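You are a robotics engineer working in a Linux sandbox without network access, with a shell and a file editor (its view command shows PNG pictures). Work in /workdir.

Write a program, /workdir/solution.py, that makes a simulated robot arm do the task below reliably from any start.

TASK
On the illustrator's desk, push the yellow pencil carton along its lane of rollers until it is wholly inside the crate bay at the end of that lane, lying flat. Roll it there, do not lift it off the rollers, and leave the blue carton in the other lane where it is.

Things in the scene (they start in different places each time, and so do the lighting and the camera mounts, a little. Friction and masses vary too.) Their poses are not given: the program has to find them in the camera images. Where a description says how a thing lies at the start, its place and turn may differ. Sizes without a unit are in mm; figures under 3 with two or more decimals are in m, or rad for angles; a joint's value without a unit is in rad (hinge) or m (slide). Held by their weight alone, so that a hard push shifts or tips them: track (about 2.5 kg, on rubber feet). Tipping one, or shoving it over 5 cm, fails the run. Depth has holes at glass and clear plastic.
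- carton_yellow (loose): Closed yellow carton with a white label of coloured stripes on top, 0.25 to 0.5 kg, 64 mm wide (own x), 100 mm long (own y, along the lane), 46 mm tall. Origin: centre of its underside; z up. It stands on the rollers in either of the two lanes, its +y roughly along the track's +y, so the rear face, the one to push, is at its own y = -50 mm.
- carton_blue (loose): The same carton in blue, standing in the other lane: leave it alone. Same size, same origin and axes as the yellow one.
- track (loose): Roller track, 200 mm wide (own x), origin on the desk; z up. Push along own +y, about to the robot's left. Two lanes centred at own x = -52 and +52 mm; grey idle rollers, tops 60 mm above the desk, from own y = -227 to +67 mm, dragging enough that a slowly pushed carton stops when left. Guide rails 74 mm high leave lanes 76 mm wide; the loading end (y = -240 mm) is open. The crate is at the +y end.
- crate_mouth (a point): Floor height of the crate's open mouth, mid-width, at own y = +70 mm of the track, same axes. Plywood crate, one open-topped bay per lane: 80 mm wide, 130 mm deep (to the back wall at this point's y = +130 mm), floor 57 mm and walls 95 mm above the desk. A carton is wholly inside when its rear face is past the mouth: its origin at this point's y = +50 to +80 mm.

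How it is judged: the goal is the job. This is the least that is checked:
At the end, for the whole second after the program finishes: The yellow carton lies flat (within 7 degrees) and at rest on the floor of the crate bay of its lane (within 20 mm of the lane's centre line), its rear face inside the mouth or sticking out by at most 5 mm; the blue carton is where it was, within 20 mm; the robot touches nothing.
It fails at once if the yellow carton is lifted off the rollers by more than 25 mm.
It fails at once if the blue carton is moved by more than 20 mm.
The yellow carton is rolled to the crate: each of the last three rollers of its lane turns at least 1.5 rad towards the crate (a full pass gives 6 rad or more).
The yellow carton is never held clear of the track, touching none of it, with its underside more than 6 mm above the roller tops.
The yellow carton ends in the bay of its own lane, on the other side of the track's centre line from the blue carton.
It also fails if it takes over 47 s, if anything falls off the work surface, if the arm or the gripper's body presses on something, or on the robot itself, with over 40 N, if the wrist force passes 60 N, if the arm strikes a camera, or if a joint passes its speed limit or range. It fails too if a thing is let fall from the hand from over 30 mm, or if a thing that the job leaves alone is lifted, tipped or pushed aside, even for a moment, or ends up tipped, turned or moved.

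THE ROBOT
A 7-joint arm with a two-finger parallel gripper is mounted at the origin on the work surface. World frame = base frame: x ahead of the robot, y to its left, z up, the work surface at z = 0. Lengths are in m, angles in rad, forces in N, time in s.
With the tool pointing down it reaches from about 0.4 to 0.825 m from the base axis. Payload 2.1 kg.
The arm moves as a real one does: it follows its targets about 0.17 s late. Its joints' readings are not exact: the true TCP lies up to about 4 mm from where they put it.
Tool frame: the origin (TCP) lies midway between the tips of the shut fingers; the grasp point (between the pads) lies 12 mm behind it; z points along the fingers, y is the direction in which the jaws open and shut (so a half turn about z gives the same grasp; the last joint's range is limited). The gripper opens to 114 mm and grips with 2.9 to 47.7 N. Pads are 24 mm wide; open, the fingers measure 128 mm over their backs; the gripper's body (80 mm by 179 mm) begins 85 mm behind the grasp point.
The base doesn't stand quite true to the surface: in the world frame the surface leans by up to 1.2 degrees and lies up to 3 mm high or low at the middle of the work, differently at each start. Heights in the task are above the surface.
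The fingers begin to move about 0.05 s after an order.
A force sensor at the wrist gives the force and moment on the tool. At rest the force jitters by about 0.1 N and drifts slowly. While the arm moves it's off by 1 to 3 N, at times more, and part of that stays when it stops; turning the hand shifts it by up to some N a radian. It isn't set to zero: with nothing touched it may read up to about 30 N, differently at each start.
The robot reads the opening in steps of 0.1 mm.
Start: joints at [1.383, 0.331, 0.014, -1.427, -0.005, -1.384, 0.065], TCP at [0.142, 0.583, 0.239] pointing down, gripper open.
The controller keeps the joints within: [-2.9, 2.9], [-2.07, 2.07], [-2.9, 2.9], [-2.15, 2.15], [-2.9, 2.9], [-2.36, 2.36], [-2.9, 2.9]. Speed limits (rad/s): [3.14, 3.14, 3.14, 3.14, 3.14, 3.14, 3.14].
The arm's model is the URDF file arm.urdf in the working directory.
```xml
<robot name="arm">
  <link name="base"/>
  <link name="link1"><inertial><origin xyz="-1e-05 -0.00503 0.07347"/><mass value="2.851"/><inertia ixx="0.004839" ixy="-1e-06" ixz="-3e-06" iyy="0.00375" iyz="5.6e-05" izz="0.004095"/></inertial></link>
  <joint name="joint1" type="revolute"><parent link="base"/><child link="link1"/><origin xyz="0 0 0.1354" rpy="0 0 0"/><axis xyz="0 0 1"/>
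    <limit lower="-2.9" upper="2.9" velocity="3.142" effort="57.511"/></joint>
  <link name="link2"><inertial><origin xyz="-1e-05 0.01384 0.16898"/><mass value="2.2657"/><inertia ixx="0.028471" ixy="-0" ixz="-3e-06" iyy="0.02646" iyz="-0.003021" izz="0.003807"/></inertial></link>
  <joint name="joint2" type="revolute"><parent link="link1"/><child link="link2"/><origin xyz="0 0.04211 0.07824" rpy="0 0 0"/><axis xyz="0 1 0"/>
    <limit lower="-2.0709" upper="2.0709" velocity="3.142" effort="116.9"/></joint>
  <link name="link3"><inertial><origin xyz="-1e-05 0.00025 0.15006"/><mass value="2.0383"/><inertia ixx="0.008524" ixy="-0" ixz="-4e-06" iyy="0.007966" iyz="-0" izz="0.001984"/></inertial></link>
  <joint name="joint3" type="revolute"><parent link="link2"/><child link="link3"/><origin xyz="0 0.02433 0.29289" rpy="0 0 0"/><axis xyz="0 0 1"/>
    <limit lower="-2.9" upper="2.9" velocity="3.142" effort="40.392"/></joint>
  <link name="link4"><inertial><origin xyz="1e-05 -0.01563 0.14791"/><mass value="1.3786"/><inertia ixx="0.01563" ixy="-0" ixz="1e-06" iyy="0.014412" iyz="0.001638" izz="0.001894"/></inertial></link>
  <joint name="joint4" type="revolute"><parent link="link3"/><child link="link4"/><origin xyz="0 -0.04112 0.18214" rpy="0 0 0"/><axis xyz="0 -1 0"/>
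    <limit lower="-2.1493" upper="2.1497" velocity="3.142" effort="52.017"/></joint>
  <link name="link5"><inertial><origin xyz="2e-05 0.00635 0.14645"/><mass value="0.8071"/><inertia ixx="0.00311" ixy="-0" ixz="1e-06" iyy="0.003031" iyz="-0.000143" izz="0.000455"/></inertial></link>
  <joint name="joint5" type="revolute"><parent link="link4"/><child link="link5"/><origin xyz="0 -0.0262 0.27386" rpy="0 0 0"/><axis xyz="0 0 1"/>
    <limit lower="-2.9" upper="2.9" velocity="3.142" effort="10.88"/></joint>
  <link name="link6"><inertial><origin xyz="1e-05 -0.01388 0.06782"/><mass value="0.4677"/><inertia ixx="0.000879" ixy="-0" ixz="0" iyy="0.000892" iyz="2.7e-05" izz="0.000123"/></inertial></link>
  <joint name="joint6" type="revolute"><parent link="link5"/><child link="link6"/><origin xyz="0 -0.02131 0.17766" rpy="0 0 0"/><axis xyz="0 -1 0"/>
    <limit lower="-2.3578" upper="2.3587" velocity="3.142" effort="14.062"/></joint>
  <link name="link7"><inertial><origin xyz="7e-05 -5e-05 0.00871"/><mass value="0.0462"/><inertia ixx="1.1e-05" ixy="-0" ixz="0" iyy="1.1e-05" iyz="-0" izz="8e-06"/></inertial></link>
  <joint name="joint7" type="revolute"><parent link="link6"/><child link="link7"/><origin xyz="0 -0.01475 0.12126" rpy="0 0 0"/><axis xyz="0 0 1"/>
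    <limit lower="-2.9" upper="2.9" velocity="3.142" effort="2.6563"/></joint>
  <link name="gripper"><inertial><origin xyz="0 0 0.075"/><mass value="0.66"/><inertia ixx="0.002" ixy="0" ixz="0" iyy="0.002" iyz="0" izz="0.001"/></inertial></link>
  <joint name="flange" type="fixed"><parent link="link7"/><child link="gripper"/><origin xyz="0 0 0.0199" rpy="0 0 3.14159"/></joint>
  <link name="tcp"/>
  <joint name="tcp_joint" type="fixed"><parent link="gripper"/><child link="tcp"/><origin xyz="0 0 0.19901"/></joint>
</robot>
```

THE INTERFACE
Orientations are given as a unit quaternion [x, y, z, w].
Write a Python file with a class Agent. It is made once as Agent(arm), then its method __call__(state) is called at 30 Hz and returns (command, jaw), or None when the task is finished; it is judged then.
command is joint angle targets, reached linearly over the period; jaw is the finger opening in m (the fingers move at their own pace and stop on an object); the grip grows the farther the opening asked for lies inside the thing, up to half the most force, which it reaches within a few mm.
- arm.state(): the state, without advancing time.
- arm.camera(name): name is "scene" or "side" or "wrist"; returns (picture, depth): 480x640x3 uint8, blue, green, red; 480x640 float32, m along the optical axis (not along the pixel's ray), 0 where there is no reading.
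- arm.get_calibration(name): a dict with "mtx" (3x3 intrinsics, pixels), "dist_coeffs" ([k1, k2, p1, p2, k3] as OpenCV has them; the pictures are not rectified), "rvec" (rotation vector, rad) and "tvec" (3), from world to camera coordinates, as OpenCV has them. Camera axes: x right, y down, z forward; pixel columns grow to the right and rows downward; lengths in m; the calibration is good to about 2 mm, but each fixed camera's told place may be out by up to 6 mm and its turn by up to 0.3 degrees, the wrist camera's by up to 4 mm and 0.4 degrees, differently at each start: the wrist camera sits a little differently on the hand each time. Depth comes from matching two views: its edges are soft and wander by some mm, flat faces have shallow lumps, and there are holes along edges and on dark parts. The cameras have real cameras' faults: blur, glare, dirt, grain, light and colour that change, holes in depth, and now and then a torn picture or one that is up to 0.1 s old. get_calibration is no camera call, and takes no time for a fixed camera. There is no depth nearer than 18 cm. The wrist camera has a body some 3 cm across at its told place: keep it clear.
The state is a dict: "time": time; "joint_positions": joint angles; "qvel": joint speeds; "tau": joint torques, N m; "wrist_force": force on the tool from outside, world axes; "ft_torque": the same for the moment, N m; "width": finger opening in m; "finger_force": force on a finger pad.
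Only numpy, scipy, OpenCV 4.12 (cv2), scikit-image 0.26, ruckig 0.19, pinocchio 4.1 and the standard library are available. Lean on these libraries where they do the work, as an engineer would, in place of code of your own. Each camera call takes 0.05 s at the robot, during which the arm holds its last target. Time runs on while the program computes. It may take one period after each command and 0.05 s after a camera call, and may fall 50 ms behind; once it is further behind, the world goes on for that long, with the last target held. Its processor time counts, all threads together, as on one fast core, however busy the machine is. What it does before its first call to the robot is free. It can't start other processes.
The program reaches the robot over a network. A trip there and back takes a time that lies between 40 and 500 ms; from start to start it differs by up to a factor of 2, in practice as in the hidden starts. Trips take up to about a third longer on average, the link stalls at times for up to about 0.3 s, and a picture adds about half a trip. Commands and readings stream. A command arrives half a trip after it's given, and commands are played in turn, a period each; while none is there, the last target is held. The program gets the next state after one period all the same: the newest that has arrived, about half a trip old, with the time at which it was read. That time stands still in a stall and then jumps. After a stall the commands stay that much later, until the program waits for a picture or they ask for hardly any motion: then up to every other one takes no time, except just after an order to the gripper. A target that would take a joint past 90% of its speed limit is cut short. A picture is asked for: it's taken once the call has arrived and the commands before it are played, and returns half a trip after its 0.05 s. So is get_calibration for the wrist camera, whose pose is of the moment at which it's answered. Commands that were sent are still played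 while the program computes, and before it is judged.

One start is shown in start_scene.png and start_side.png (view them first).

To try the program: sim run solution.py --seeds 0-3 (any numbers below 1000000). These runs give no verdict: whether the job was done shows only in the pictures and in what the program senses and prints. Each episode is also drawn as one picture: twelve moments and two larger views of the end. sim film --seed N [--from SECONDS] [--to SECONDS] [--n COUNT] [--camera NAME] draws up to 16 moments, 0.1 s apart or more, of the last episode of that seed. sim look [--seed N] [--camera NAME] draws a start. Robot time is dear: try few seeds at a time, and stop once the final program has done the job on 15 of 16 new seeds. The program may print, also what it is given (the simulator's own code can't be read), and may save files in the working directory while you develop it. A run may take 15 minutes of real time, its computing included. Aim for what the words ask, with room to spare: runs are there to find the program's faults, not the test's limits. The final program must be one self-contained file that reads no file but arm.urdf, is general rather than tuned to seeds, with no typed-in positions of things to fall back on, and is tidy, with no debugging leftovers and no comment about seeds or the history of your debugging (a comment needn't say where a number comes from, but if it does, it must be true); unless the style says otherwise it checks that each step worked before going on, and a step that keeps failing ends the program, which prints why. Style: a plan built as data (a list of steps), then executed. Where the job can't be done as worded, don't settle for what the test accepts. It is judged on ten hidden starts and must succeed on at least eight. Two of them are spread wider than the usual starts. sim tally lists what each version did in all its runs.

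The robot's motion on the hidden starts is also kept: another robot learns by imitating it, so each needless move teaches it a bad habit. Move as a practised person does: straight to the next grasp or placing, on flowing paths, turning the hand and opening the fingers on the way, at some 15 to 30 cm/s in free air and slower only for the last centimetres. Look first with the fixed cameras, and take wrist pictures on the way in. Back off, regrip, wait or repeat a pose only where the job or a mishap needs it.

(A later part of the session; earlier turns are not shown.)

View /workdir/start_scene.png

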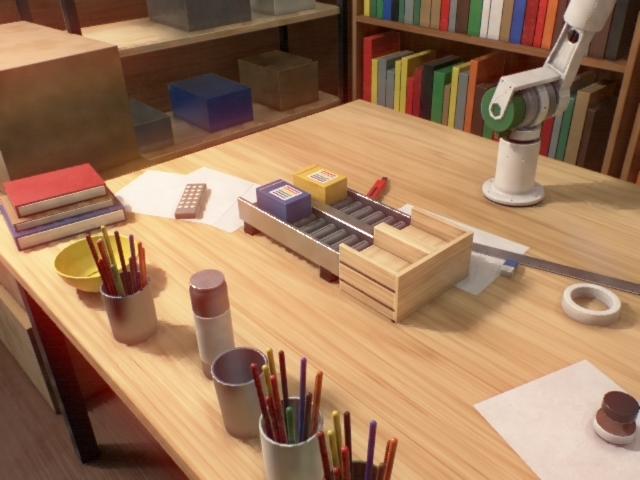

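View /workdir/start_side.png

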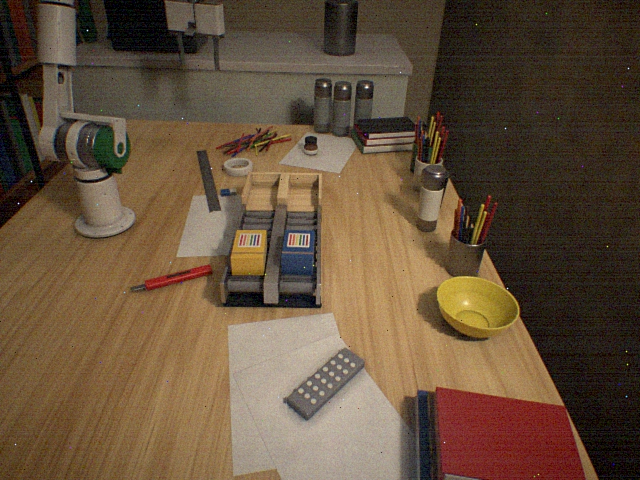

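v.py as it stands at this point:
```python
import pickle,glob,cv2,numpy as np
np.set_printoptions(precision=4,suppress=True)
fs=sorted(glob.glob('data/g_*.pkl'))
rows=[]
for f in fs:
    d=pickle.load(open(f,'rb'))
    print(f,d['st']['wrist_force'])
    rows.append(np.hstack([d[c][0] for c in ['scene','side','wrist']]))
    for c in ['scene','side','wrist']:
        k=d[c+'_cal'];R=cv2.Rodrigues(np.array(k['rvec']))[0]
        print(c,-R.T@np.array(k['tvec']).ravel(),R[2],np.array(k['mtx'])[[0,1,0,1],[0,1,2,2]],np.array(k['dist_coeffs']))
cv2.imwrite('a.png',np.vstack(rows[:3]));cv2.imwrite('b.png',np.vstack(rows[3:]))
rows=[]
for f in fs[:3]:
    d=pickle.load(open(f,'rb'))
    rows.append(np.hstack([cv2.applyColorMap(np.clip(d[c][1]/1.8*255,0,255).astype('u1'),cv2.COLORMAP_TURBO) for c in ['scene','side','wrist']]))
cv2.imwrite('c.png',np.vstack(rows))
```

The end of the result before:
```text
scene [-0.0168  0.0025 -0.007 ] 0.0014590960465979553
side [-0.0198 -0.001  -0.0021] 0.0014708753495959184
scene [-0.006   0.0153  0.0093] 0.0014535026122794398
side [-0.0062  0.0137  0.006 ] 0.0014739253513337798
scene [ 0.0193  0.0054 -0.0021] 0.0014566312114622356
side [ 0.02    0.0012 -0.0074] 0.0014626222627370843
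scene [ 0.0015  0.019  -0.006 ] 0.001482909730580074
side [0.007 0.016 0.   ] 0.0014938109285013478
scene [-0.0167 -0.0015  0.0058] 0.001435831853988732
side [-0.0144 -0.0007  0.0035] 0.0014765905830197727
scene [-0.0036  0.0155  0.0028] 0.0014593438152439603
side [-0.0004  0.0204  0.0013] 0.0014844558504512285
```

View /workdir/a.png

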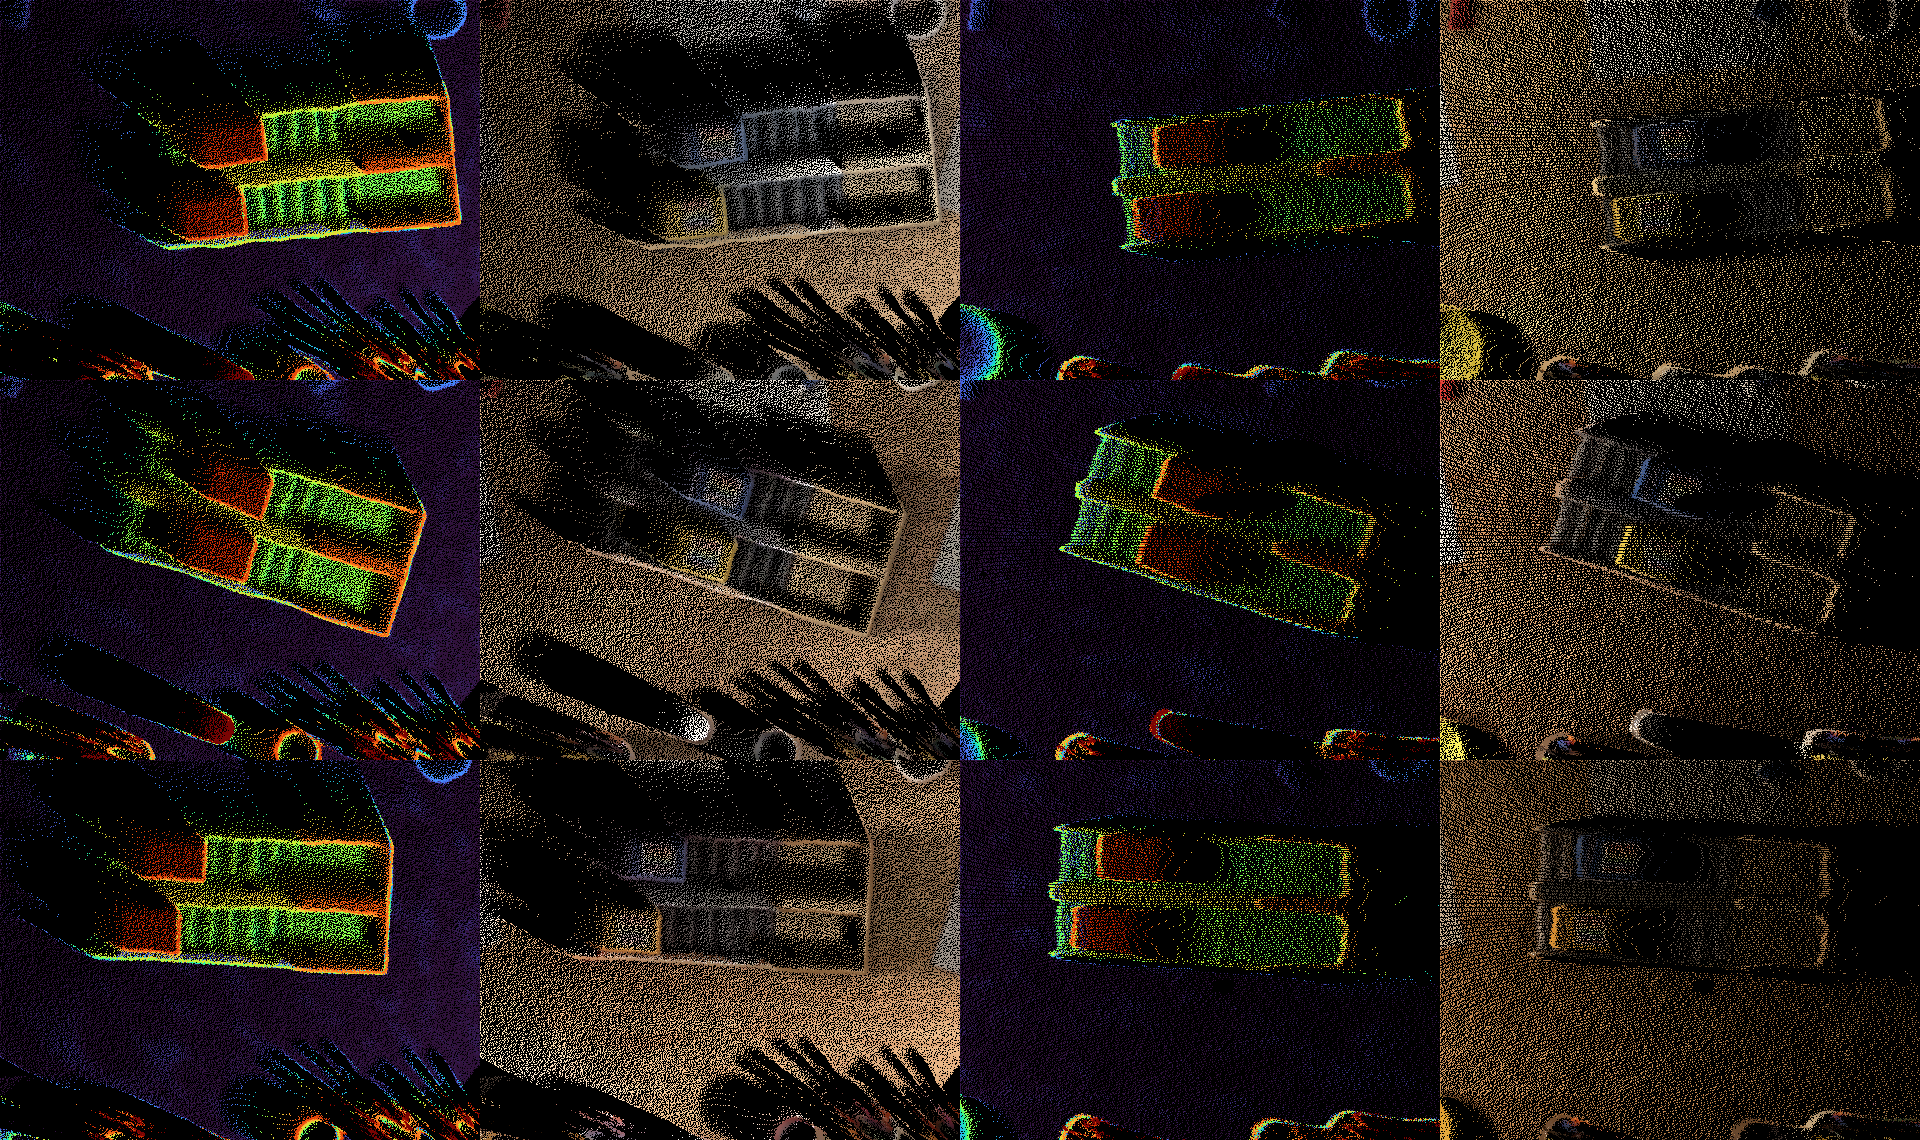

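```bash
cd /workdir; cat > solution.py <<'E'
"""Push the yellow carton along its roller lane into the crate bay.

The two fixed cameras' depth is matched to a box model of the track and its cartons. From that a
plan (a list of steps) is built: swing in behind the carton, push with the shut fingers, withdraw,
and look whether the carton is in its bay.
"""
from collections import deque
from dataclasses import dataclass
from typing import Callable, Optional

import cv2
import numpy as np
import pinocchio as pin
from scipy.interpolate import BSpline
from scipy.ndimage import gaussian_filter1d
from scipy.optimize import least_squares
from scipy.spatial.transform import Rotation, Slerp

PERIOD = 1 / 30
CAMERAS = ("scene", "side")

# The track and the cartons, in the track's frame (m).
LANES = (-0.052, 0.052)
HALF_WIDTH = 0.100
LOADING_END, FIRST_ROLLER, MOUTH, BACK_WALL, CRATE_END = -0.240, -0.227, 0.070, 0.200, 0.208
ROLLER_TOP, RAIL_TOP, FLOOR_TOP, WALL_TOP = 0.060, 0.074, 0.057, 0.095
CARTON_HALF_WIDTH, CARTON_HALF_LENGTH, CARTON_HEIGHT = 0.032, 0.050, 0.046
TRACK_BOXES = np.array([  # x from, x to, y from, y to, z from, z to
    [-HALF_WIDTH, HALF_WIDTH, FIRST_ROLLER, MOUTH, 0.0, ROLLER_TOP - 0.003],
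    [-HALF_WIDTH, -0.090, LOADING_END, MOUTH, 0.0, RAIL_TOP],
    [-0.014, 0.014, LOADING_END, MOUTH, 0.0, RAIL_TOP],
    [0.090, HALF_WIDTH, LOADING_END, MOUTH, 0.0, RAIL_TOP],
    [-HALF_WIDTH, HALF_WIDTH, MOUTH, CRATE_END, 0.0, FLOOR_TOP],
    [-HALF_WIDTH, -0.092, MOUTH, CRATE_END, 0.0, WALL_TOP],
    [-0.012, 0.012, MOUTH, CRATE_END, 0.0, WALL_TOP],
    [0.092, HALF_WIDTH, MOUTH, CRATE_END, 0.0, WALL_TOP],
    [-HALF_WIDTH, HALF_WIDTH, BACK_WALL, CRATE_END, 0.0, WALL_TOP],
])


class StepFailed(Exception):
    """A step did not do what it was meant to."""


# ---------------------------------------------------------------- perception

@dataclass
class View:
    """One camera's points as (world x, world y, height above the desk), and their colours."""
    points: np.ndarray
    colours: np.ndarray
    desk: np.ndarray  # the desk's world z is desk @ (x, y, 1)


class DepthCamera:
    def __init__(self, arm, name):
        self.arm, self.name = arm, name
        calibration = arm.get_calibration(name)
        rotation = cv2.Rodrigues(np.array(calibration["rvec"], float))[0]
        self.origin = -rotation.T @ np.ravel(calibration["tvec"])
        pixels = np.mgrid[:480, :640][::-1].reshape(2, -1).T.astype(np.float32)
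        rays = cv2.undistortPoints(pixels[:, None], np.array(calibration["mtx"], float),
                                   np.array(calibration["dist_coeffs"], float))[:, 0]
        self.rays = (np.c_[rays, np.ones(len(rays))] @ rotation).astype(np.float32)

    def view(self):
        picture, depth = self.arm.camera(self.name)
        depth = depth.ravel()
        points = self.rays * depth[:, None] + self.origin.astype(np.float32)
        x, y, z = points.T
        keep = (depth > 0) & (x > 0.2) & (x < 0.95) & (abs(y) < 0.6) & (z > -0.04) & (z < 0.15)
        points, colours = points[keep].astype(float), picture.reshape(-1, 3)[keep]
        desk = fit_desk(points[::20])
        points[:, 2] -= points[:, :2] @ desk[:2] + desk[2]
        return View(points, colours, desk)


def fit_desk(points):
    design = np.c_[points[:, :2], np.ones(len(points))]
    plane = np.zeros(3)
    for band in (0.025, 0.012, 0.007, 0.004, 0.003):
        near = abs(points[:, 2] - design @ plane) < band
        if near.sum() < 200:
            raise StepFailed("the desk is not visible")
        plane = np.linalg.lstsq(design[near], points[near, 2], rcond=None)[0]
    return plane


def to_track(points, pose):
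    """Points in the frame of a track at pose (x, y, yaw)."""
    c, s = np.cos(pose[2]), np.sin(pose[2])
    return (points - [pose[0], pose[1], 0]) @ np.array([[c, -s, 0], [s, c, 0], [0, 0, 1]])


def search_track(views):
    """Rough pose: where a track-sized patch is raised and has bare desk around it."""
    cell, reach, margin = 0.008, 0.9, 0.03
    points = np.vstack([view.points[::2] for view in views])
    middle = points[:, :2].mean(axis=0)
    size = int(2 * reach / cell)
    cells = np.floor((points[:, :2] - middle + reach) / cell).astype(int).clip(0, size - 1)
    evidence = np.zeros((size, size), np.float32)
    evidence[tuple(cells[points[:, 2] < 0.02].T)] = -1
    evidence[tuple(cells[(points[:, 2] > 0.045) & (points[:, 2] < 0.115)].T)] = 1

    half = int(0.30 / cell)
    offsets = np.mgrid[-half:half + 1, -half:half + 1].reshape(2, -1).T * cell
    best_score, best_pose = -np.inf, None
    for yaw in np.radians(np.arange(-60, 61, 4)):
        x, y, _ = to_track(np.c_[offsets, np.zeros(len(offsets))], (0, 0, yaw)).T
        outside = np.maximum(abs(x) - HALF_WIDTH, np.maximum(LOADING_END - y, y - CRATE_END))
        template = np.select([outside < 0, outside < margin], [1, -1]).astype(np.float32)
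        scores = cv2.filter2D(evidence, -1, template.reshape(2 * half + 1, -1))
        peak = np.unravel_index(scores.argmax(), scores.shape)
        if scores[peak] > best_score:
            best_score = scores[peak]
            best_pose = np.r_[middle - reach + (np.array(peak) + 0.5) * cell, yaw]
    return best_pose


def search_carton(local, lane):
    """Rough y of the carton in a lane: the carton-long stretch that stands highest."""
    step = 0.005
    x, y, z = local.T
    inside = (abs(x - lane) < 0.02) & (z > 0.045) & (z < 0.12)
    edges = np.arange(LOADING_END - CARTON_HALF_LENGTH, BACK_WALL, step)
    high = np.histogram(y[inside & (z > 0.09)], edges)[0]
    low = np.histogram(y[inside & (z < 0.07)], edges)[0]
    window = np.ones(round(2 * CARTON_HALF_LENGTH / step))
    scores = np.convolve((high - low) / (high + low + 2), window, "valid")
    return edges[scores.argmax()] + CARTON_HALF_LENGTH


def carton_box(lane, y):
    base = np.interp(y, [MOUTH, MOUTH + CARTON_HALF_LENGTH], [ROLLER_TOP, FLOOR_TOP])
    return [lane - CARTON_HALF_WIDTH, lane + CARTON_HALF_WIDTH,
            y - CARTON_HALF_LENGTH, y + CARTON_HALF_LENGTH, 0.0, base + CARTON_HEIGHT]


def box_distance(local, boxes):
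    """Signed distance from each point to the nearest of the boxes."""
    boxes = np.asarray(boxes)[:, :, None]
    gaps = [np.maximum(boxes[:, 2 * i] - axis, axis - boxes[:, 2 * i + 1])
            for i, axis in enumerate(np.ascontiguousarray(local.T))]
    outer = np.sqrt(sum(np.maximum(gap, 0) ** 2 for gap in gaps))
    inner = np.minimum(np.maximum(np.maximum(gaps[0], gaps[1]), gaps[2]), 0)
    return (outer + inner).min(axis=0)


def fit_model(view, guess):
    """Refine (x, y, yaw, the two cartons' y) on one view; also the share of points that fit."""
    x, y, z = to_track(view.points, guess).T
    near = ((abs(x) < HALF_WIDTH + 0.025) & (y > LOADING_END - 0.03) & (y < CRATE_END + 0.03)
            & (z > 0.04) & (z < 0.12))
    if near.sum() < 1000:
        raise StepFailed("too little of the track is visible")
    points = view.points[near][np.linspace(0, near.sum() - 1, 2500).astype(int)]

    def misfit(p):
        cartons = [carton_box(lane, y) for lane, y in zip(LANES, p[3:])]
        return box_distance(to_track(points, p), np.vstack([TRACK_BOXES, cartons]))

    fit = least_squares(misfit, guess, loss="cauchy", f_scale=0.003, x_scale=[1, 1, 6, 1, 1],
                        ftol=1e-4, max_nfev=25)
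    return fit.x, np.mean(abs(fit.fun) < 0.006)
E
cat > off.py <<'E'
import pickle,glob,cv2,numpy as np,time
from solution import *
np.set_printoptions(precision=4,suppress=True,linewidth=150)
class A:
    def __init__(s,d): s.d=d
    def camera(s,n): return s.d[n]
    def get_calibration(s,n): return s.d[n+'_cal']
acc={0:[],1:[]}
for f in sorted(glob.glob('data/g_*.pkl')):
    a=A(pickle.load(open(f,'rb')));cams=[DepthCamera(a,n) for n in CAMERAS]
    t0=time.process_time();vs=[c.view() for c in cams];t1=time.process_time()
    p=search_track(vs);L=to_track(np.vstack([v.points for v in vs]),p)
    g=np.r_[p,[search_carton(L,l) for l in LANES]];t2=time.process_time()
    r=[fit_model(v,g) for v in vs];t3=time.process_time()
    print(g,t1-t0,t2-t1,t3-t2)
    for i in (0,1):
        print('  ',r[i]);acc[i].append(to_track(vs[i].points,r[i][0]))
    print('   diff',(r[0][0]-r[1][0])*1000)
ims=[]
for i in (0,1):
    L=np.vstack(acc[i]);L=L[(L[:,2]>.008)&(abs(L[:,0])<.13)&(abs(L[:,1])<.28)]
    def pl(Q,a,b,ra,rb,boxes):
        H=np.histogram2d(-Q[:,b],Q[:,a],[np.arange(-rb[1],-rb[0],.0006),np.arange(ra[0],ra[1],.0006)])[0]
        I=cv2.cvtColor(np.clip(H*70,0,255).astype('u1'),cv2.COLOR_GRAY2BGR)
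        for B in boxes: cv2.rectangle(I,(int((B[2*a]-ra[0])/.0006),int((rb[1]-B[2*b])/.0006)),(int((B[2*a+1]-ra[0])/.0006),int((rb[1]-B[2*b+1])/.0006)),(0,0,255),1)
        return I
    r1=pl(L[abs(abs(L[:,0])-.052)<.015],1,2,(-.28,.28),(0,.13),TRACK_BOXES[[0,4,8]])
    r2=np.hstack([pl(L[(L[:,1]>.1)&(L[:,1]<.18)],0,2,(-.14,.14),(0,.13),TRACK_BOXES[4:8]),pl(L[(L[:,1]>-.2)&(L[:,1]<.05)],0,2,(-.14,.14),(0,.13),TRACK_BOXES[:4])])
    w=min(r1.shape[1],r2.shape[1]);ims+=[r1[:,:w],r2[:,:w]]
cv2.imwrite('a.png',np.vstack(ims))
E
OMP_NUM_THREADS=1 python off.py
```

View /workdir/a.png

```text
[ 0.5566  0.1311  0.0698 -0.13   -0.175 ] 0.09165979300000027 0.604428419 0.12639363999999986
   (array([ 0.5536,  0.1301,  0.0956, -0.129 , -0.1688]), np.float64(0.9324))
   (array([ 0.5577,  0.1205,  0.0959, -0.122 , -0.1617]), np.float64(0.952))
   diff [-4.0725  9.5857 -0.3122 -7.0234 -7.061 ]
[ 0.5323  0.0672 -0.2793 -0.08   -0.08  ] 0.03563760599999988 0.4495882579999999 0.10967141699999994
   (array([ 0.5309,  0.0682, -0.2999, -0.0822, -0.0782]), np.float64(0.9192))
   (array([ 0.531 ,  0.0561, -0.2957, -0.0751, -0.0703]), np.float64(0.9496))
   diff [-0.1552 12.1257 -4.2431 -7.1556 -7.9041]
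[ 0.5129  0.0342 -0.0698 -0.13   -0.165 ] 0.033172020999999496 0.4545315090000006 0.12729918600000012
   (array([ 0.5086,  0.0328, -0.0608, -0.1289, -0.1615]), np.float64(0.9264))
   (array([ 0.5093,  0.0268, -0.0567, -0.1216, -0.1527]), np.float64(0.9736))
   diff [-0.617   5.9808 -4.0743 -7.36   -8.7745]
[ 0.5045 -0.0153 -0.2793 -0.1    -0.11  ] 0.04313565599999958 0.4492127100000003 0.19634784800000027
   (array([ 0.4933, -0.0189, -0.278 , -0.0946, -0.1011]), np.float64(0.958))
   (array([ 0.4994, -0.0185, -0.2581, -0.0916, -0.1001]), np.float64(0.958))
   diff [ -6.0166  -0.4508 -19.8995  -2.9189  -0.9936]
[ 0.5154  0.1192 -0.2793 -0.14   -0.12  ] 0.03154128200000006 0.4678275250000006 0.1325772469999995
   (array([ 0.5102,  0.1202, -0.2666, -0.1354, -0.1178]), np.float64(0.9204))
   (array([ 0.5062,  0.1105, -0.2645, -0.1264, -0.1125]), np.float64(0.9532))
   diff [ 3.9775  9.6433 -2.0719 -9.0776 -5.3945]
[ 0.6402  0.0518 -0.1396 -0.135  -0.08  ] 0.03417270699999975 0.4536962290000002 0.10841177799999979
   (array([ 0.6414,  0.0423, -0.1863, -0.1276, -0.0657]), np.float64(0.9608))
   (array([ 0.6377,  0.0473, -0.1836, -0.1289, -0.0645]), np.float64(0.966))
   diff [ 3.6048 -5.0327 -2.7749  1.294  -1.2069]
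```

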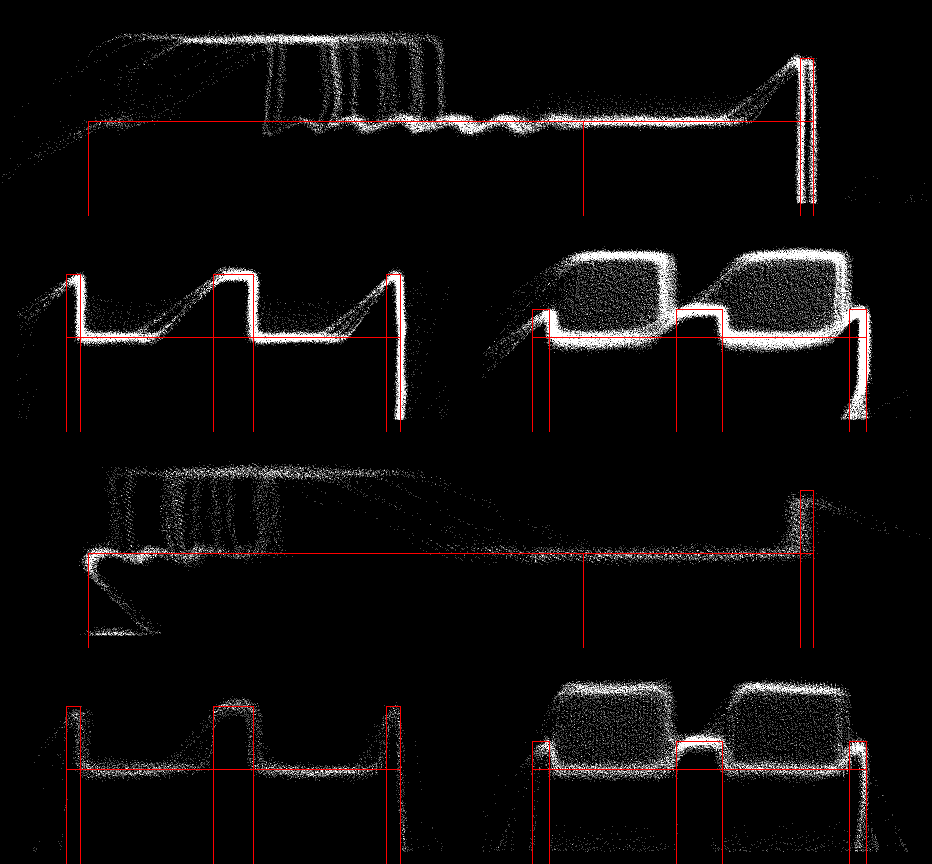

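```bash
cd /workdir; python - <<'E'
s=open('solution.py').read()
a=s.index('def box_distance');b=s.index('def fit_model')
s=s[:a]+'''def facing_sides(boxes, eye):
    """The sides of the boxes that face the eye, each as a box of no thickness."""
    sides = []
    for axis in range(3):
        low, high = 2 * axis, 2 * axis + 1
        for end, seen in ((low, eye[axis] < boxes[:, low]), (high, eye[axis] > boxes[:, high])):
            side = boxes[seen]
            side[:, low] = side[:, high] = side[:, end]
            sides.append(side)
    return np.vstack(sides)


def box_distance(local, boxes):
    """Distance from each point to the nearest of the boxes."""
    squares = sum((axis - axis.clip(boxes[:, 2 * i, None], boxes[:, 2 * i + 1, None])) ** 2
                  for i, axis in enumerate(np.ascontiguousarray(local.T)))
    return np.sqrt(squares.min(axis=0))


'''+s[b:]
s=s.replace('''        return box_distance(to_track(points, p), np.vstack([TRACK_BOXES, cartons]))''','''        sides = facing_sides(np.vstack([TRACK_BOXES, cartons]), eye)
        return box_distance(to_track(points, p), sides)''')
s=s.replace('''
    def misfit''','''    eye = to_track(view.eye, guess)

    def misfit''')
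s=s.replace("    desk: np.ndarray  # the","    eye: np.ndarray\n    desk: np.ndarray  # the").replace("View(points, colours, desk)","View(points, colours, self.origin, desk)")
s=s.replace('''    cell, reach, margin = 0.008, 0.9, 0.03
    points = np.vstack([view.points[::2] for view in views])
    middle = points[:, :2].mean(axis=0)
    size = int(2 * reach / cell)
    cells = np.floor((points[:, :2] - middle + reach) / cell).astype(int).clip(0, size - 1)
    evidence = np.zeros((size, size), np.float32)
''','''    cell, margin = 0.01, 0.03
    points = np.vstack([view.points[::2] for view in views])
    corner = points[:, :2].min(axis=0)
    cells = ((points[:, :2] - corner) / cell).astype(int)
    evidence = np.zeros(cells.max(axis=0) + 1, np.float32)
''').replace("middle - reach + (","corner + (").replace("template.reshape(2 * half + 1, -1))","template.reshape(2 * half + 1, -1),\n                              borderType=cv2.BORDER_CONSTANT)").replace("int(0.30 / cell)","int(0.29 / cell)")
s=s.replace("[np.linspace(0, near.sum() - 1, 2500).astype(int)]","[np.linspace(0, near.sum() - 1, 2000).astype(int)]")
open('solution.py','w').write(s)
E
OMP_NUM_THREADS=1 python off.py
```

View /workdir/a.png

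```text
[ 0.555   0.135   0.1396 -0.135  -0.18  ] 0.06120217399999994 0.29120842400000013 0.1327308359999999
   (array([ 0.5544,  0.1234,  0.0959, -0.1223, -0.1621]), np.float64(0.9275))
   (array([ 0.5585,  0.1212,  0.0931, -0.1233, -0.1625]), np.float64(0.9115))
   diff [-4.1108  2.1731  2.8044  1.065   0.3826]
[ 0.535   0.065  -0.2793 -0.08   -0.08  ] 0.05394906200000005 0.33827733999999987 0.21702246500000033
   (array([ 0.5287,  0.0614, -0.3009, -0.075 , -0.0709]), np.float64(0.9355))
   (array([ 0.5314,  0.0564, -0.2953, -0.0756, -0.0712]), np.float64(0.9245))
   diff [-2.6284  4.9703 -5.5988  0.5687  0.331 ]
[ 0.515   0.035  -0.0698 -0.13   -0.165 ] 0.06077546499999986 0.3662336540000002 0.16652879799999987
   (array([ 0.5082,  0.0257, -0.0609, -0.1218, -0.1545]), np.float64(0.9395))
   (array([ 0.5087,  0.0272, -0.0529, -0.1216, -0.1532]), np.float64(0.935))
   diff [-0.5496 -1.4881 -8.0119 -0.1914 -1.2077]
[ 0.505  -0.015  -0.2793 -0.105  -0.11  ] 0.054990349000000105 0.4094989789999999 0.2785938579999998
   (array([ 0.4933, -0.019 , -0.2776, -0.0949, -0.101 ]), np.float64(0.9245))
   (array([ 0.4996, -0.0174, -0.2557, -0.0931, -0.1013]), np.float64(0.9285))
   diff [ -6.229   -1.568  -21.9354  -1.8048   0.3942]
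[ 0.515   0.115  -0.2793 -0.135  -0.115 ] 0.06317744199999975 0.3494603190000003 0.24092382199999918
   (array([ 0.5085,  0.113 , -0.265 , -0.128 , -0.1107]), np.float64(0.9365))
   (array([ 0.5067,  0.1112, -0.2623, -0.1264, -0.1133]), np.float64(0.922))
   diff [ 1.859   1.7671 -2.7396 -1.5823  2.6442]
[ 0.635   0.055  -0.1396 -0.14   -0.08  ] 0.0686971569999999 0.37433465100000074 0.1899140079999997
   (array([ 0.6414,  0.0423, -0.186 , -0.1274, -0.0656]), np.float64(0.932))
   (array([ 0.6389,  0.0483, -0.1853, -0.1306, -0.066 ]), np.float64(0.9225))
   diff [ 2.5058 -5.9963 -0.7735  3.1559  0.4339]
```

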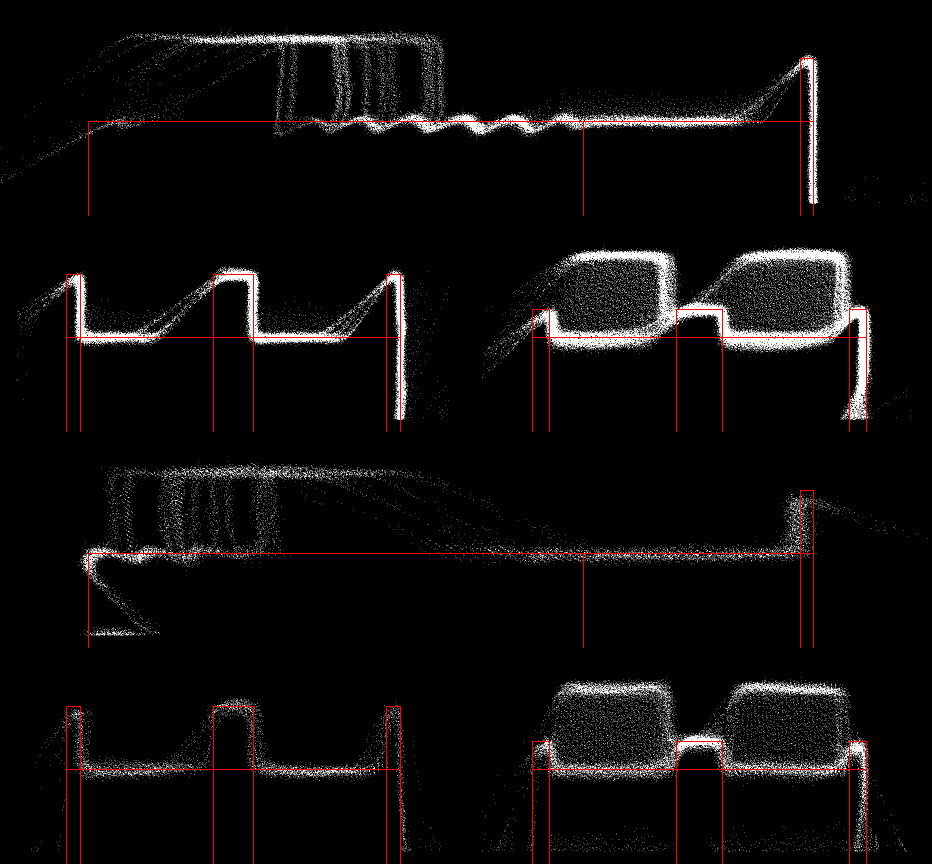

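```bash
cd /workdir; python - <<'E'
s=open('solution.py').read()
s=s.replace('''from collections import deque
from dataclasses import dataclass
from typing import Callable, Optional
''','''from collections import deque
from dataclasses import dataclass
from itertools import count
''').replace('''from scipy.interpolate import BSpline
from scipy.ndimage import gaussian_filter1d
''','''import ruckig
from scipy.interpolate import BPoly
''')
s=s.replace('''

class StepFailed''','''
# The push (m).
FINGER_BACK = 0.007  # from the TCP to the back of a shut finger
PUSH_HEIGHT = 0.079  # of the fingertips above the desk
CLEAR_HEIGHT = 0.125  # fingertips above everything on the track
PARK_HEIGHT = 0.165
STAND_OFF = 0.032  # gap behind the carton while the fingers come down
GOAL = MOUTH + 0.065  # the carton's origin, midway between the mouth and the back wall
INSIDE = MOUTH + CARTON_HALF_LENGTH + 0.003  # the least y that counts as inside
MIN_SWING_RADIUS = 0.45

# Speeds (m/s), limits and patience.
FREE_SPEED, LOWER_SPEED, TOUCH_SPEED, PUSH_SPEED = 0.28, 0.14, 0.05, 0.13
MAX_ACCELERATION, MAX_JERK = 0.5, 3.0
FORCE_LIMIT = 12.0  # N, change within a step
LOOKS, ATTEMPTS = 4, 3


class StepFailed''')
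s+='''

def yellowness(view, fit, lane_index):
    """Blue to yellow on a scale of -1 to 1, of the carton in a lane."""
    x, y, z = to_track(view.points, fit).T
    on_carton = ((abs(x - LANES[lane_index]) < CARTON_HALF_WIDTH + 0.004) & (z > RAIL_TOP + 0.005)
                 & (abs(y - fit[3 + lane_index]) < CARTON_HALF_LENGTH + 0.004))
    if on_carton.sum() < 50:
        raise StepFailed("a carton is missing from its lane")
    blue, green, red = view.colours[on_carton].mean(axis=0)
    warm = (green + red) / 2
    return (warm - blue) / (warm + blue + 1)


def top_height(view, fit, lane_index):
    """Height above the desk of the middle of a carton's top."""
    x, y, z = to_track(view.points, fit).T
    on_top = (abs(x - LANES[lane_index]) < 0.02) & (abs(y - fit[3 + lane_index]) < 0.03)
    return z[on_top & (z > RAIL_TOP)]


@dataclass
class Scene:
    pose: np.ndarray  # the track's x, y, yaw
    desk: np.ndarray
    lane: float  # the yellow carton's lane, as x in the track's frame
    yellow_y: float
    yellow_top: float
    blue_y: float

    def in_lane(self, y, height):
        """World point on the centre line of the yellow carton's lane."""
        xy = self.pose[:2] + Rotation.from_euler("z", self.pose[2]).apply([self.lane, y, 0])[:2]
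        return np.r_[xy, self.desk @ np.r_[xy, 1] + height]


def read_scene(cameras, rough_pose=None):
    """Fit each camera on its own, so that they check each other, and take their mean."""
    views = [camera.view() for camera in cameras]
    if rough_pose is None:
        rough_pose = search_track(views)
    local = to_track(np.vstack([view.points for view in views]), rough_pose)
    guess = np.r_[rough_pose, [search_carton(local, lane) for lane in LANES]]
    fits, shares = zip(*(fit_model(view, guess) for view in views))
    print("DBG fits", np.round(fits, 4).tolist(), np.round(shares, 2))
    if min(shares) < 0.75:
        raise StepFailed("the depth does not match the track")
    if np.any(np.ptp(fits, axis=0) > [0.022, 0.022, 0.06, 0.012, 0.012]):
        raise StepFailed("the cameras disagree about the track")
    hues = [np.mean([yellowness(view, fit, i) for view, fit in zip(views, fits)]) for i in (0, 1)]
    if np.ptp(hues) < 0.08:
        raise StepFailed("the cartons cannot be told apart by colour")
    yellow = int(np.argmax(hues))
    tops = np.concatenate([top_height(view, fit, yellow) for view, fit in zip(views, fits)])
    if len(tops) < 30:
        raise StepFailed("the yellow carton's top is not visible")
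    mean = np.mean(fits, axis=0)
    print("DBG hues", np.round(hues, 2), "top", np.median(tops))
    return Scene(mean[:3], np.mean([view.desk for view in views], axis=0), LANES[yellow],
                 mean[3 + yellow], np.median(tops), mean[4 - yellow])


# ---------------------------------------------------------------- motion

class Kinematics:
    DRIVEN = [0, 1, 3, 4, 5, 6]  # the third joint stays put, which keeps the elbow up

    def __init__(self):
        self.model = pin.buildModelFromUrdf("arm.urdf")
        self.data = self.model.createData()
        self.tcp = self.model.getFrameId("tcp")

    def pose(self, joints):
        pin.framesForwardKinematics(self.model, self.data, np.asarray(joints, float))
        return self.data.oMf[self.tcp].copy()

    def solve(self, position, rotation, seed):
        joints = seed.copy()
        for _ in range(20):
            pose = self.pose(joints)
            error = np.r_[position - pose.translation, pin.log3(rotation @ pose.rotation.T)]
            if np.linalg.norm(error) < 1e-5:
                return joints
            jacobian = pin.computeFrameJacobian(self.model, self.data, joints, self.tcp,
                                                pin.LOCAL_WORLD_ALIGNED)
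            joints[self.DRIVEN] += np.linalg.lstsq(jacobian[:, self.DRIVEN], error, rcond=1e-4)[0]
            joints = joints.clip(self.model.lowerPositionLimit + 0.01,
                                 self.model.upperPositionLimit - 0.01)
        raise StepFailed(f"{np.round(position, 3)} is out of reach")


@dataclass
class Move:
    """Follow a Bezier curve with the TCP, turning the hand to `rotation` on the way."""
    name: str
    curve: list  # control points
    rotation: np.ndarray
    speed: float
    end_speed: float = 0.0  # above zero, the move flows into the next one
    guarded: bool = True  # stop on an unexpected force
    settle: bool = False  # the arm must reach the very end before the plan goes on


@dataclass
class Inspect:
    """Look with the fixed cameras whether the job is done."""
    name: str


def sample_move(move, start_rotation, start_speed):
    """TCP positions and rotations, a period apart."""
    dense = BPoly(np.array(move.curve)[:, None], [0, 1])(np.linspace(0, 1, 400))
    lengths = np.r_[0, np.linalg.norm(np.diff(dense, axis=0), axis=1).cumsum()]
    order = ruckig.InputParameter(1)
    order.current_position, order.current_velocity = [0.0], [start_speed]
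    order.target_position, order.target_velocity = [lengths[-1]], [move.end_speed]
    order.max_velocity = [move.speed]
    order.max_acceleration, order.max_jerk = [MAX_ACCELERATION], [MAX_JERK]
    profile = ruckig.Trajectory(1)
    ruckig.Ruckig(1).calculate(order, profile)
    times = np.linspace(0, profile.duration, max(round(profile.duration / PERIOD), 1) + 1)[1:]
    along = np.array([profile.at_time(t)[0][0] for t in times]).clip(0, lengths[-1])
    positions = np.column_stack([np.interp(along, lengths, axis) for axis in dense.T])
    share = along / lengths[-1]
    turn = Slerp([0, 1], Rotation.from_matrix([start_rotation, move.rotation]))
    return positions, turn((share ** 2 * (3 - 2 * share)).clip(0, 1)).as_matrix()


# ---------------------------------------------------------------- the plan

def pushing_rotation(scene, present):
    """Fingers down and one behind the other along the lane; the nearer of the two such turns."""
    options = [Rotation.from_euler("xz", [np.pi, scene.pose[2] + half]).as_matrix()
               for half in (0, np.pi)]
    return max(options, key=lambda option: np.trace(option.T @ present))


def withdrawal(scene, start, rotation, guarded):
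    """Ease back from the carton and rise clear of the track."""
    back = scene.in_lane(-0.015, 0) - scene.in_lane(0, 0)
    rise = np.array([0, 0, max(PARK_HEIGHT + scene.in_lane(MOUTH, 0)[2] - start[2], 0.02)])
    return Move("withdraw", [start, start + back, start + back + rise], rotation, FREE_SPEED,
                guarded=guarded)


def build_plan(scene, hand):
    rotation = pushing_rotation(scene, hand.rotation)
    contact = scene.yellow_y - CARTON_HALF_LENGTH - FINGER_BACK
    behind = contact - STAND_OFF
    start = hand.translation
    overhead = scene.in_lane(behind, np.clip(start[2], PARK_HEIGHT, 0.21))
    above = scene.in_lane(behind, CLEAR_HEIGHT)
    corner = scene.in_lane(behind, PUSH_HEIGHT)
    near = scene.in_lane(contact - 0.012, PUSH_HEIGHT)
    touching = scene.in_lane(contact + 0.006, PUSH_HEIGHT)
    end = scene.in_lane(GOAL - CARTON_HALF_LENGTH - FINGER_BACK, PUSH_HEIGHT)
    # The swing bows outwards where a straight line would pass close to the robot's base.
    bow = (2 * start + overhead) / 3
    bow[:2] *= max(1, 2 * MIN_SWING_RADIUS / np.linalg.norm(bow[:2]) - 1)
    return [
        Move("swing in", [start, bow, overhead, above], rotation, FREE_SPEED, LOWER_SPEED),
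        Move("lower", [above, corner, near], rotation, LOWER_SPEED, TOUCH_SPEED),
        Move("touch", [near, touching], rotation, TOUCH_SPEED, TOUCH_SPEED),
        Move("push", [touching, end], rotation, PUSH_SPEED, settle=True),
        withdrawal(scene, end, rotation, guarded=True),
        Inspect("inspect"),
    ]


class Agent:
    def __init__(self, arm):
        self.kinematics = Kinematics()
        self.cameras = [DepthCamera(arm, name) for name in CAMERAS]
        self.state = self.target = self.scene = self.first_scene = None
        self.speed = 0.0
        self.forces = deque(maxlen=3)
        self.trail = deque(maxlen=45)  # recent TCP targets; the arm is somewhere along them
        self.job = self.run()

    def __call__(self, state):
        self.state = state
        self.forces.append(state["wrist_force"])
        if self.target is None:
            self.target = np.array(state["joint_positions"], float)
        return next(self.job, None)

    def run(self):
        try:
            self.first_scene = self.look()
            for attempt in count(1):
                try:
                    yield from self.execute(build_plan(self.scene, self.kinematics.pose(self.target)))
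                    print("Done: the yellow carton is in its bay.")
                    return
                except StepFailed as failure:
                    print(f"Attempt {attempt} failed: {failure}")
                    yield from self.get_clear()
                    if attempt == ATTEMPTS:
                        raise
        except StepFailed as failure:
            print(f"Giving up: {failure}")

    def execute(self, plan):
        for step in plan:
            try:
                if isinstance(step, Move):
                    yield from self.move(step)
                else:
                    self.inspect()
            except StepFailed as failure:
                raise StepFailed(f"{step.name}: {failure}") from None

    def look(self):
        for tries in count(1):
            try:
                hint = self.scene.pose if self.scene and tries == 1 else None
                self.scene = read_scene(self.cameras, hint)
                return self.scene
            except StepFailed as failure:
                print("DBG look", failure)
                if tries == LOOKS:
                    raise

    def measured_position(self):
        return self.kinematics.pose(self.state["joint_positions"]).translation

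    def move(self, step):
        positions, rotations = sample_move(step, self.kinematics.pose(self.target).rotation,
                                           self.speed)
        baseline = np.mean(self.forces, axis=0)
        peak = dev = 0
        for position, rotation in zip(positions, rotations):
            self.target = self.kinematics.solve(position, rotation, self.target)
            self.trail.append(position)
            yield self.target, 0.0
            force = np.linalg.norm(np.mean(self.forces, axis=0) - baseline)
            peak = max(peak, force)
            dev = max(dev, np.linalg.norm(np.array(self.trail) - self.measured_position(), axis=1).min())
            if step.guarded and force > FORCE_LIMIT:
                raise StepFailed(f"met an unexpected force of {force:.0f} N")
        self.speed = step.end_speed
        if np.linalg.norm(np.array(self.trail) - self.measured_position(), axis=1).min() > 0.015:
            raise StepFailed("the arm left its path")
        if self.state["width"] > 0.01:
            raise StepFailed("the fingers did not shut")
        t = self.state["time"]
        if step.settle:
            for _ in range(round(1.5 / PERIOD)):
                if np.linalg.norm(self.measured_position() - positions[-1]) < 0.004:
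                    break
                yield self.target, 0.0
            else:
                raise StepFailed("the arm did not reach the end")
        print("DBG", step.name, "t %.2f %.2f peak %.1f dev %.4f" % (t, self.state["time"], peak, dev), np.round(self.measured_position() - positions[-1], 4))

    def inspect(self):
        scene = self.look()
        print("DBG final", scene.yellow_y - MOUTH, scene.blue_y - self.first_scene.blue_y, scene.pose - self.first_scene.pose)
        if scene.yellow_y < INSIDE:
            raise StepFailed("the carton is not wholly inside")

    def get_clear(self):
        return
        yield
'''
open('solution.py','w').write(s)
E
sim run solution.py --seeds 0-1; ls pics
```

```text
seed 0: ran (5.56 s, 0.43 s of it while the program computed)
  peaks (forces smoothed over 0.04 s; joint_speed as a share of its limit): {'wrist_N': 1.65, 'joint_speed': 0.47}
  printed:
    DBG fits [[0.5286, 0.0619, -0.3057, -0.075, -0.0719], [0.5321, 0.0569, -0.2967, -0.075, -0.072]] [0.94 0.91]
    DBG hues [-0.08  0.29] top 0.1056992957443605
    Attempt 1 failed: swing in: [ 0.514 -0.077  0.167] is out of reach
    Attempt 2 failed: swing in: [ 0.515 -0.078  0.171] is out of reach
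    Attempt 3 failed: swing in: [ 0.515 -0.077  0.171] is out of reach
    Giving up: swing in: [ 0.515 -0.077  0.171] is out of reach
seed 1: ran (10.37 s, 0.42 s of it while the program computed)
  peaks (forces smoothed over 0.04 s; joint_speed as a share of its limit): {'wrist_N': 1.06, 'joint_speed': 0.2}
  printed:
    DBG fits [[0.5543, 0.1224, 0.0953, -0.1218, -0.1607], [0.5568, 0.1205, 0.0995, -0.1223, -0.1611]] [0.94 0.89]
    DBG hues [-0.05  0.28] top 0.10695080579957361
    DBG swing in t 4.30 4.30 peak 6.3 dev 0.0044 [-0.0161  0.0173  0.0286]
    DBG lower t 4.80 4.80 peak 1.4 dev 0.0032 [ 0.0011 -0.0134  0.0107]
    DBG touch t 5.17 5.17 peak 0.5 dev 0.0022 [ 0.0005 -0.0101 -0.0019]
    DBG push t 7.70 7.73 peak 1.5 dev 0.0023 [-0.0004 -0.0024 -0.0001]
    DBG withdraw t 8.77 8.77 peak 1.4 dev 0.0020 [ 0.0002  0.0007 -0.007 ]
    DBG fits [[0.5539, 0.1233, 0.0934, -0.1233, 0.138], [0.5588, 0.1204, 0.1006, -0.1218, 0.1357]] [0.94 0.92]
    DBG hues [-0.05  0.22] top 0.10270993339673959
    DBG final 0.0668527023752738 -0.0004965891417177959 [ 0.00087319  0.00043069 -0.00035895]
    Done: the yellow carton is in its bay.
seed 0 drawn, picture: /workdir/pics/film_8_0.png
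seed 1 drawn, picture: /workdir/pics/film_8_1.png
2 run
film_8_0.png
film_8_1.png
```

View /workdir/pics/film_8_1.png

```bash
cd /workdir; cat > k.py <<'E'
from solution import *
np.set_printoptions(precision=2,suppress=True,linewidth=150)
K=Kinematics();q0=np.array([1.383, 0.331, 0.014, -1.427, -0.005, -1.384, 0.065])
print(K.pose(q0))
for yaw in (-.3,0.1):
  sc=Scene(np.array([.53,.06,yaw]),np.zeros(3),.052,-.075,.1,0);q=q0.copy();v=0
  try:
    for m in build_plan(sc,K.pose(q0))[:-1]:
        P,R=sample_move(m,K.pose(q).rotation,v);v=m.end_speed
        for p,r in zip(P,R): q=K.solve(p,r,q)
        print(m.name,q,R[-1][:,0])
  except StepFailed as e: print(e,q,R[-1][:,0])
E
python k.py
```

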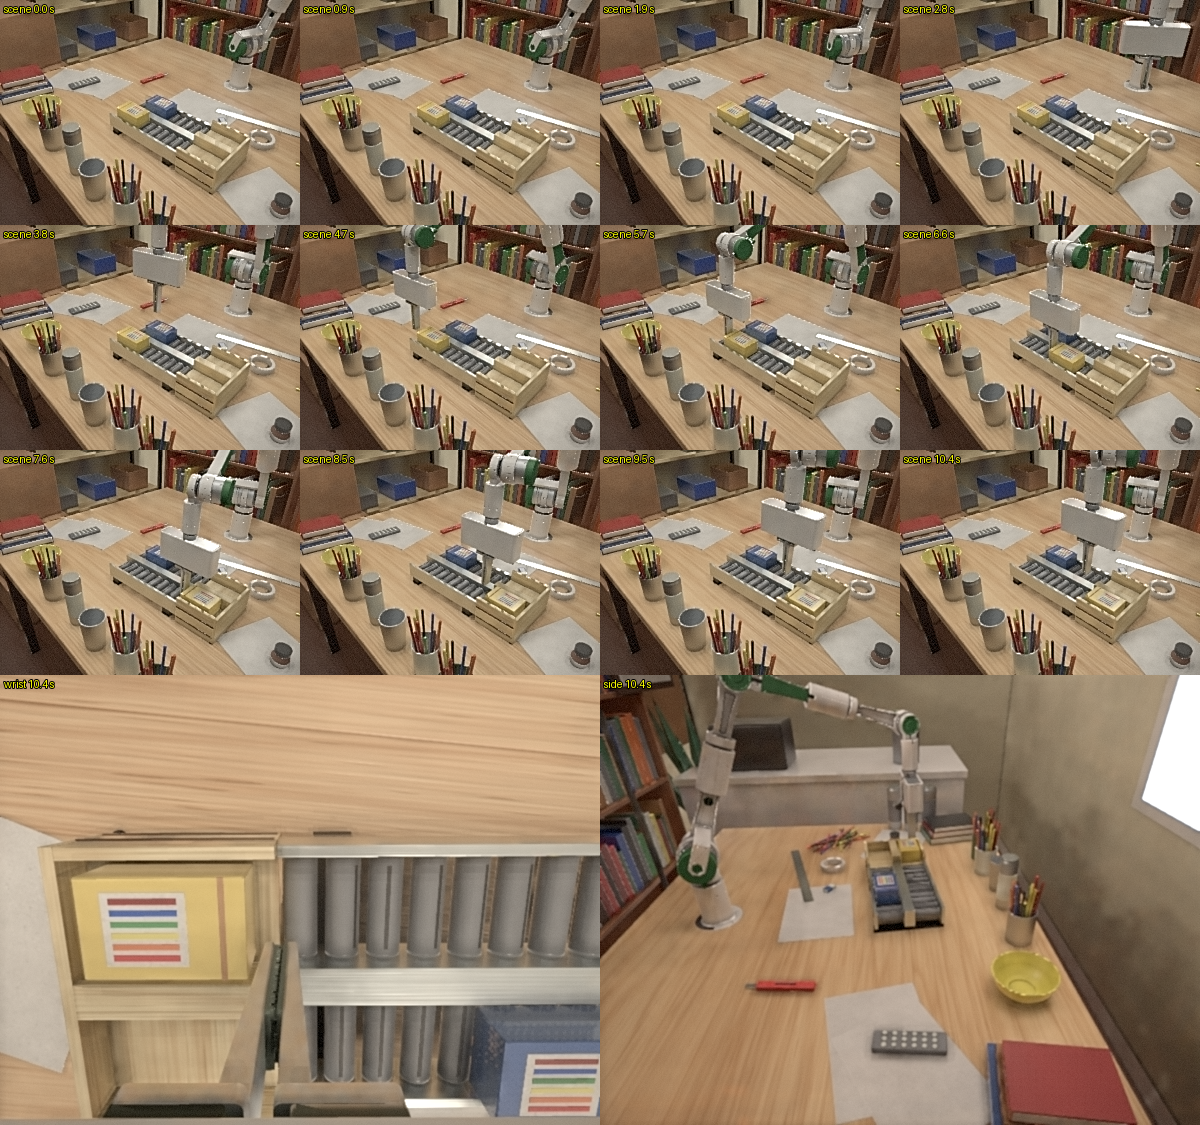

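```text
  R =
    0.236365     0.971664  0.000292672
    0.971664    -0.236365 -0.000432339
-0.000350912  0.000386569           -1
  p = 0.142134  0.58296 0.238402

[ 0.51 -0.08  0.16] is out of reach [-0.08  0.2   0.01 -1.76 -0.   -1.17 -2.88] [-0.96  0.3   0.  ]
swing in [-0.11  0.41  0.01 -1.57 -0.01 -1.15 -0.2 ] [ 1.   0.1 -0. ]
lower [-0.08  0.45  0.01 -1.64 -0.01 -1.06 -0.16] [ 1.   0.1 -0. ]
touch [-0.05  0.44  0.01 -1.65 -0.01 -1.05 -0.13] [1.  0.1 0. ]
push [ 0.3   0.43  0.01 -1.66 -0.01 -1.05  0.21] [1.  0.1 0. ]
withdraw [ 0.27  0.35  0.01 -1.57 -0.01 -1.22  0.19] [ 1.   0.1 -0. ]
```

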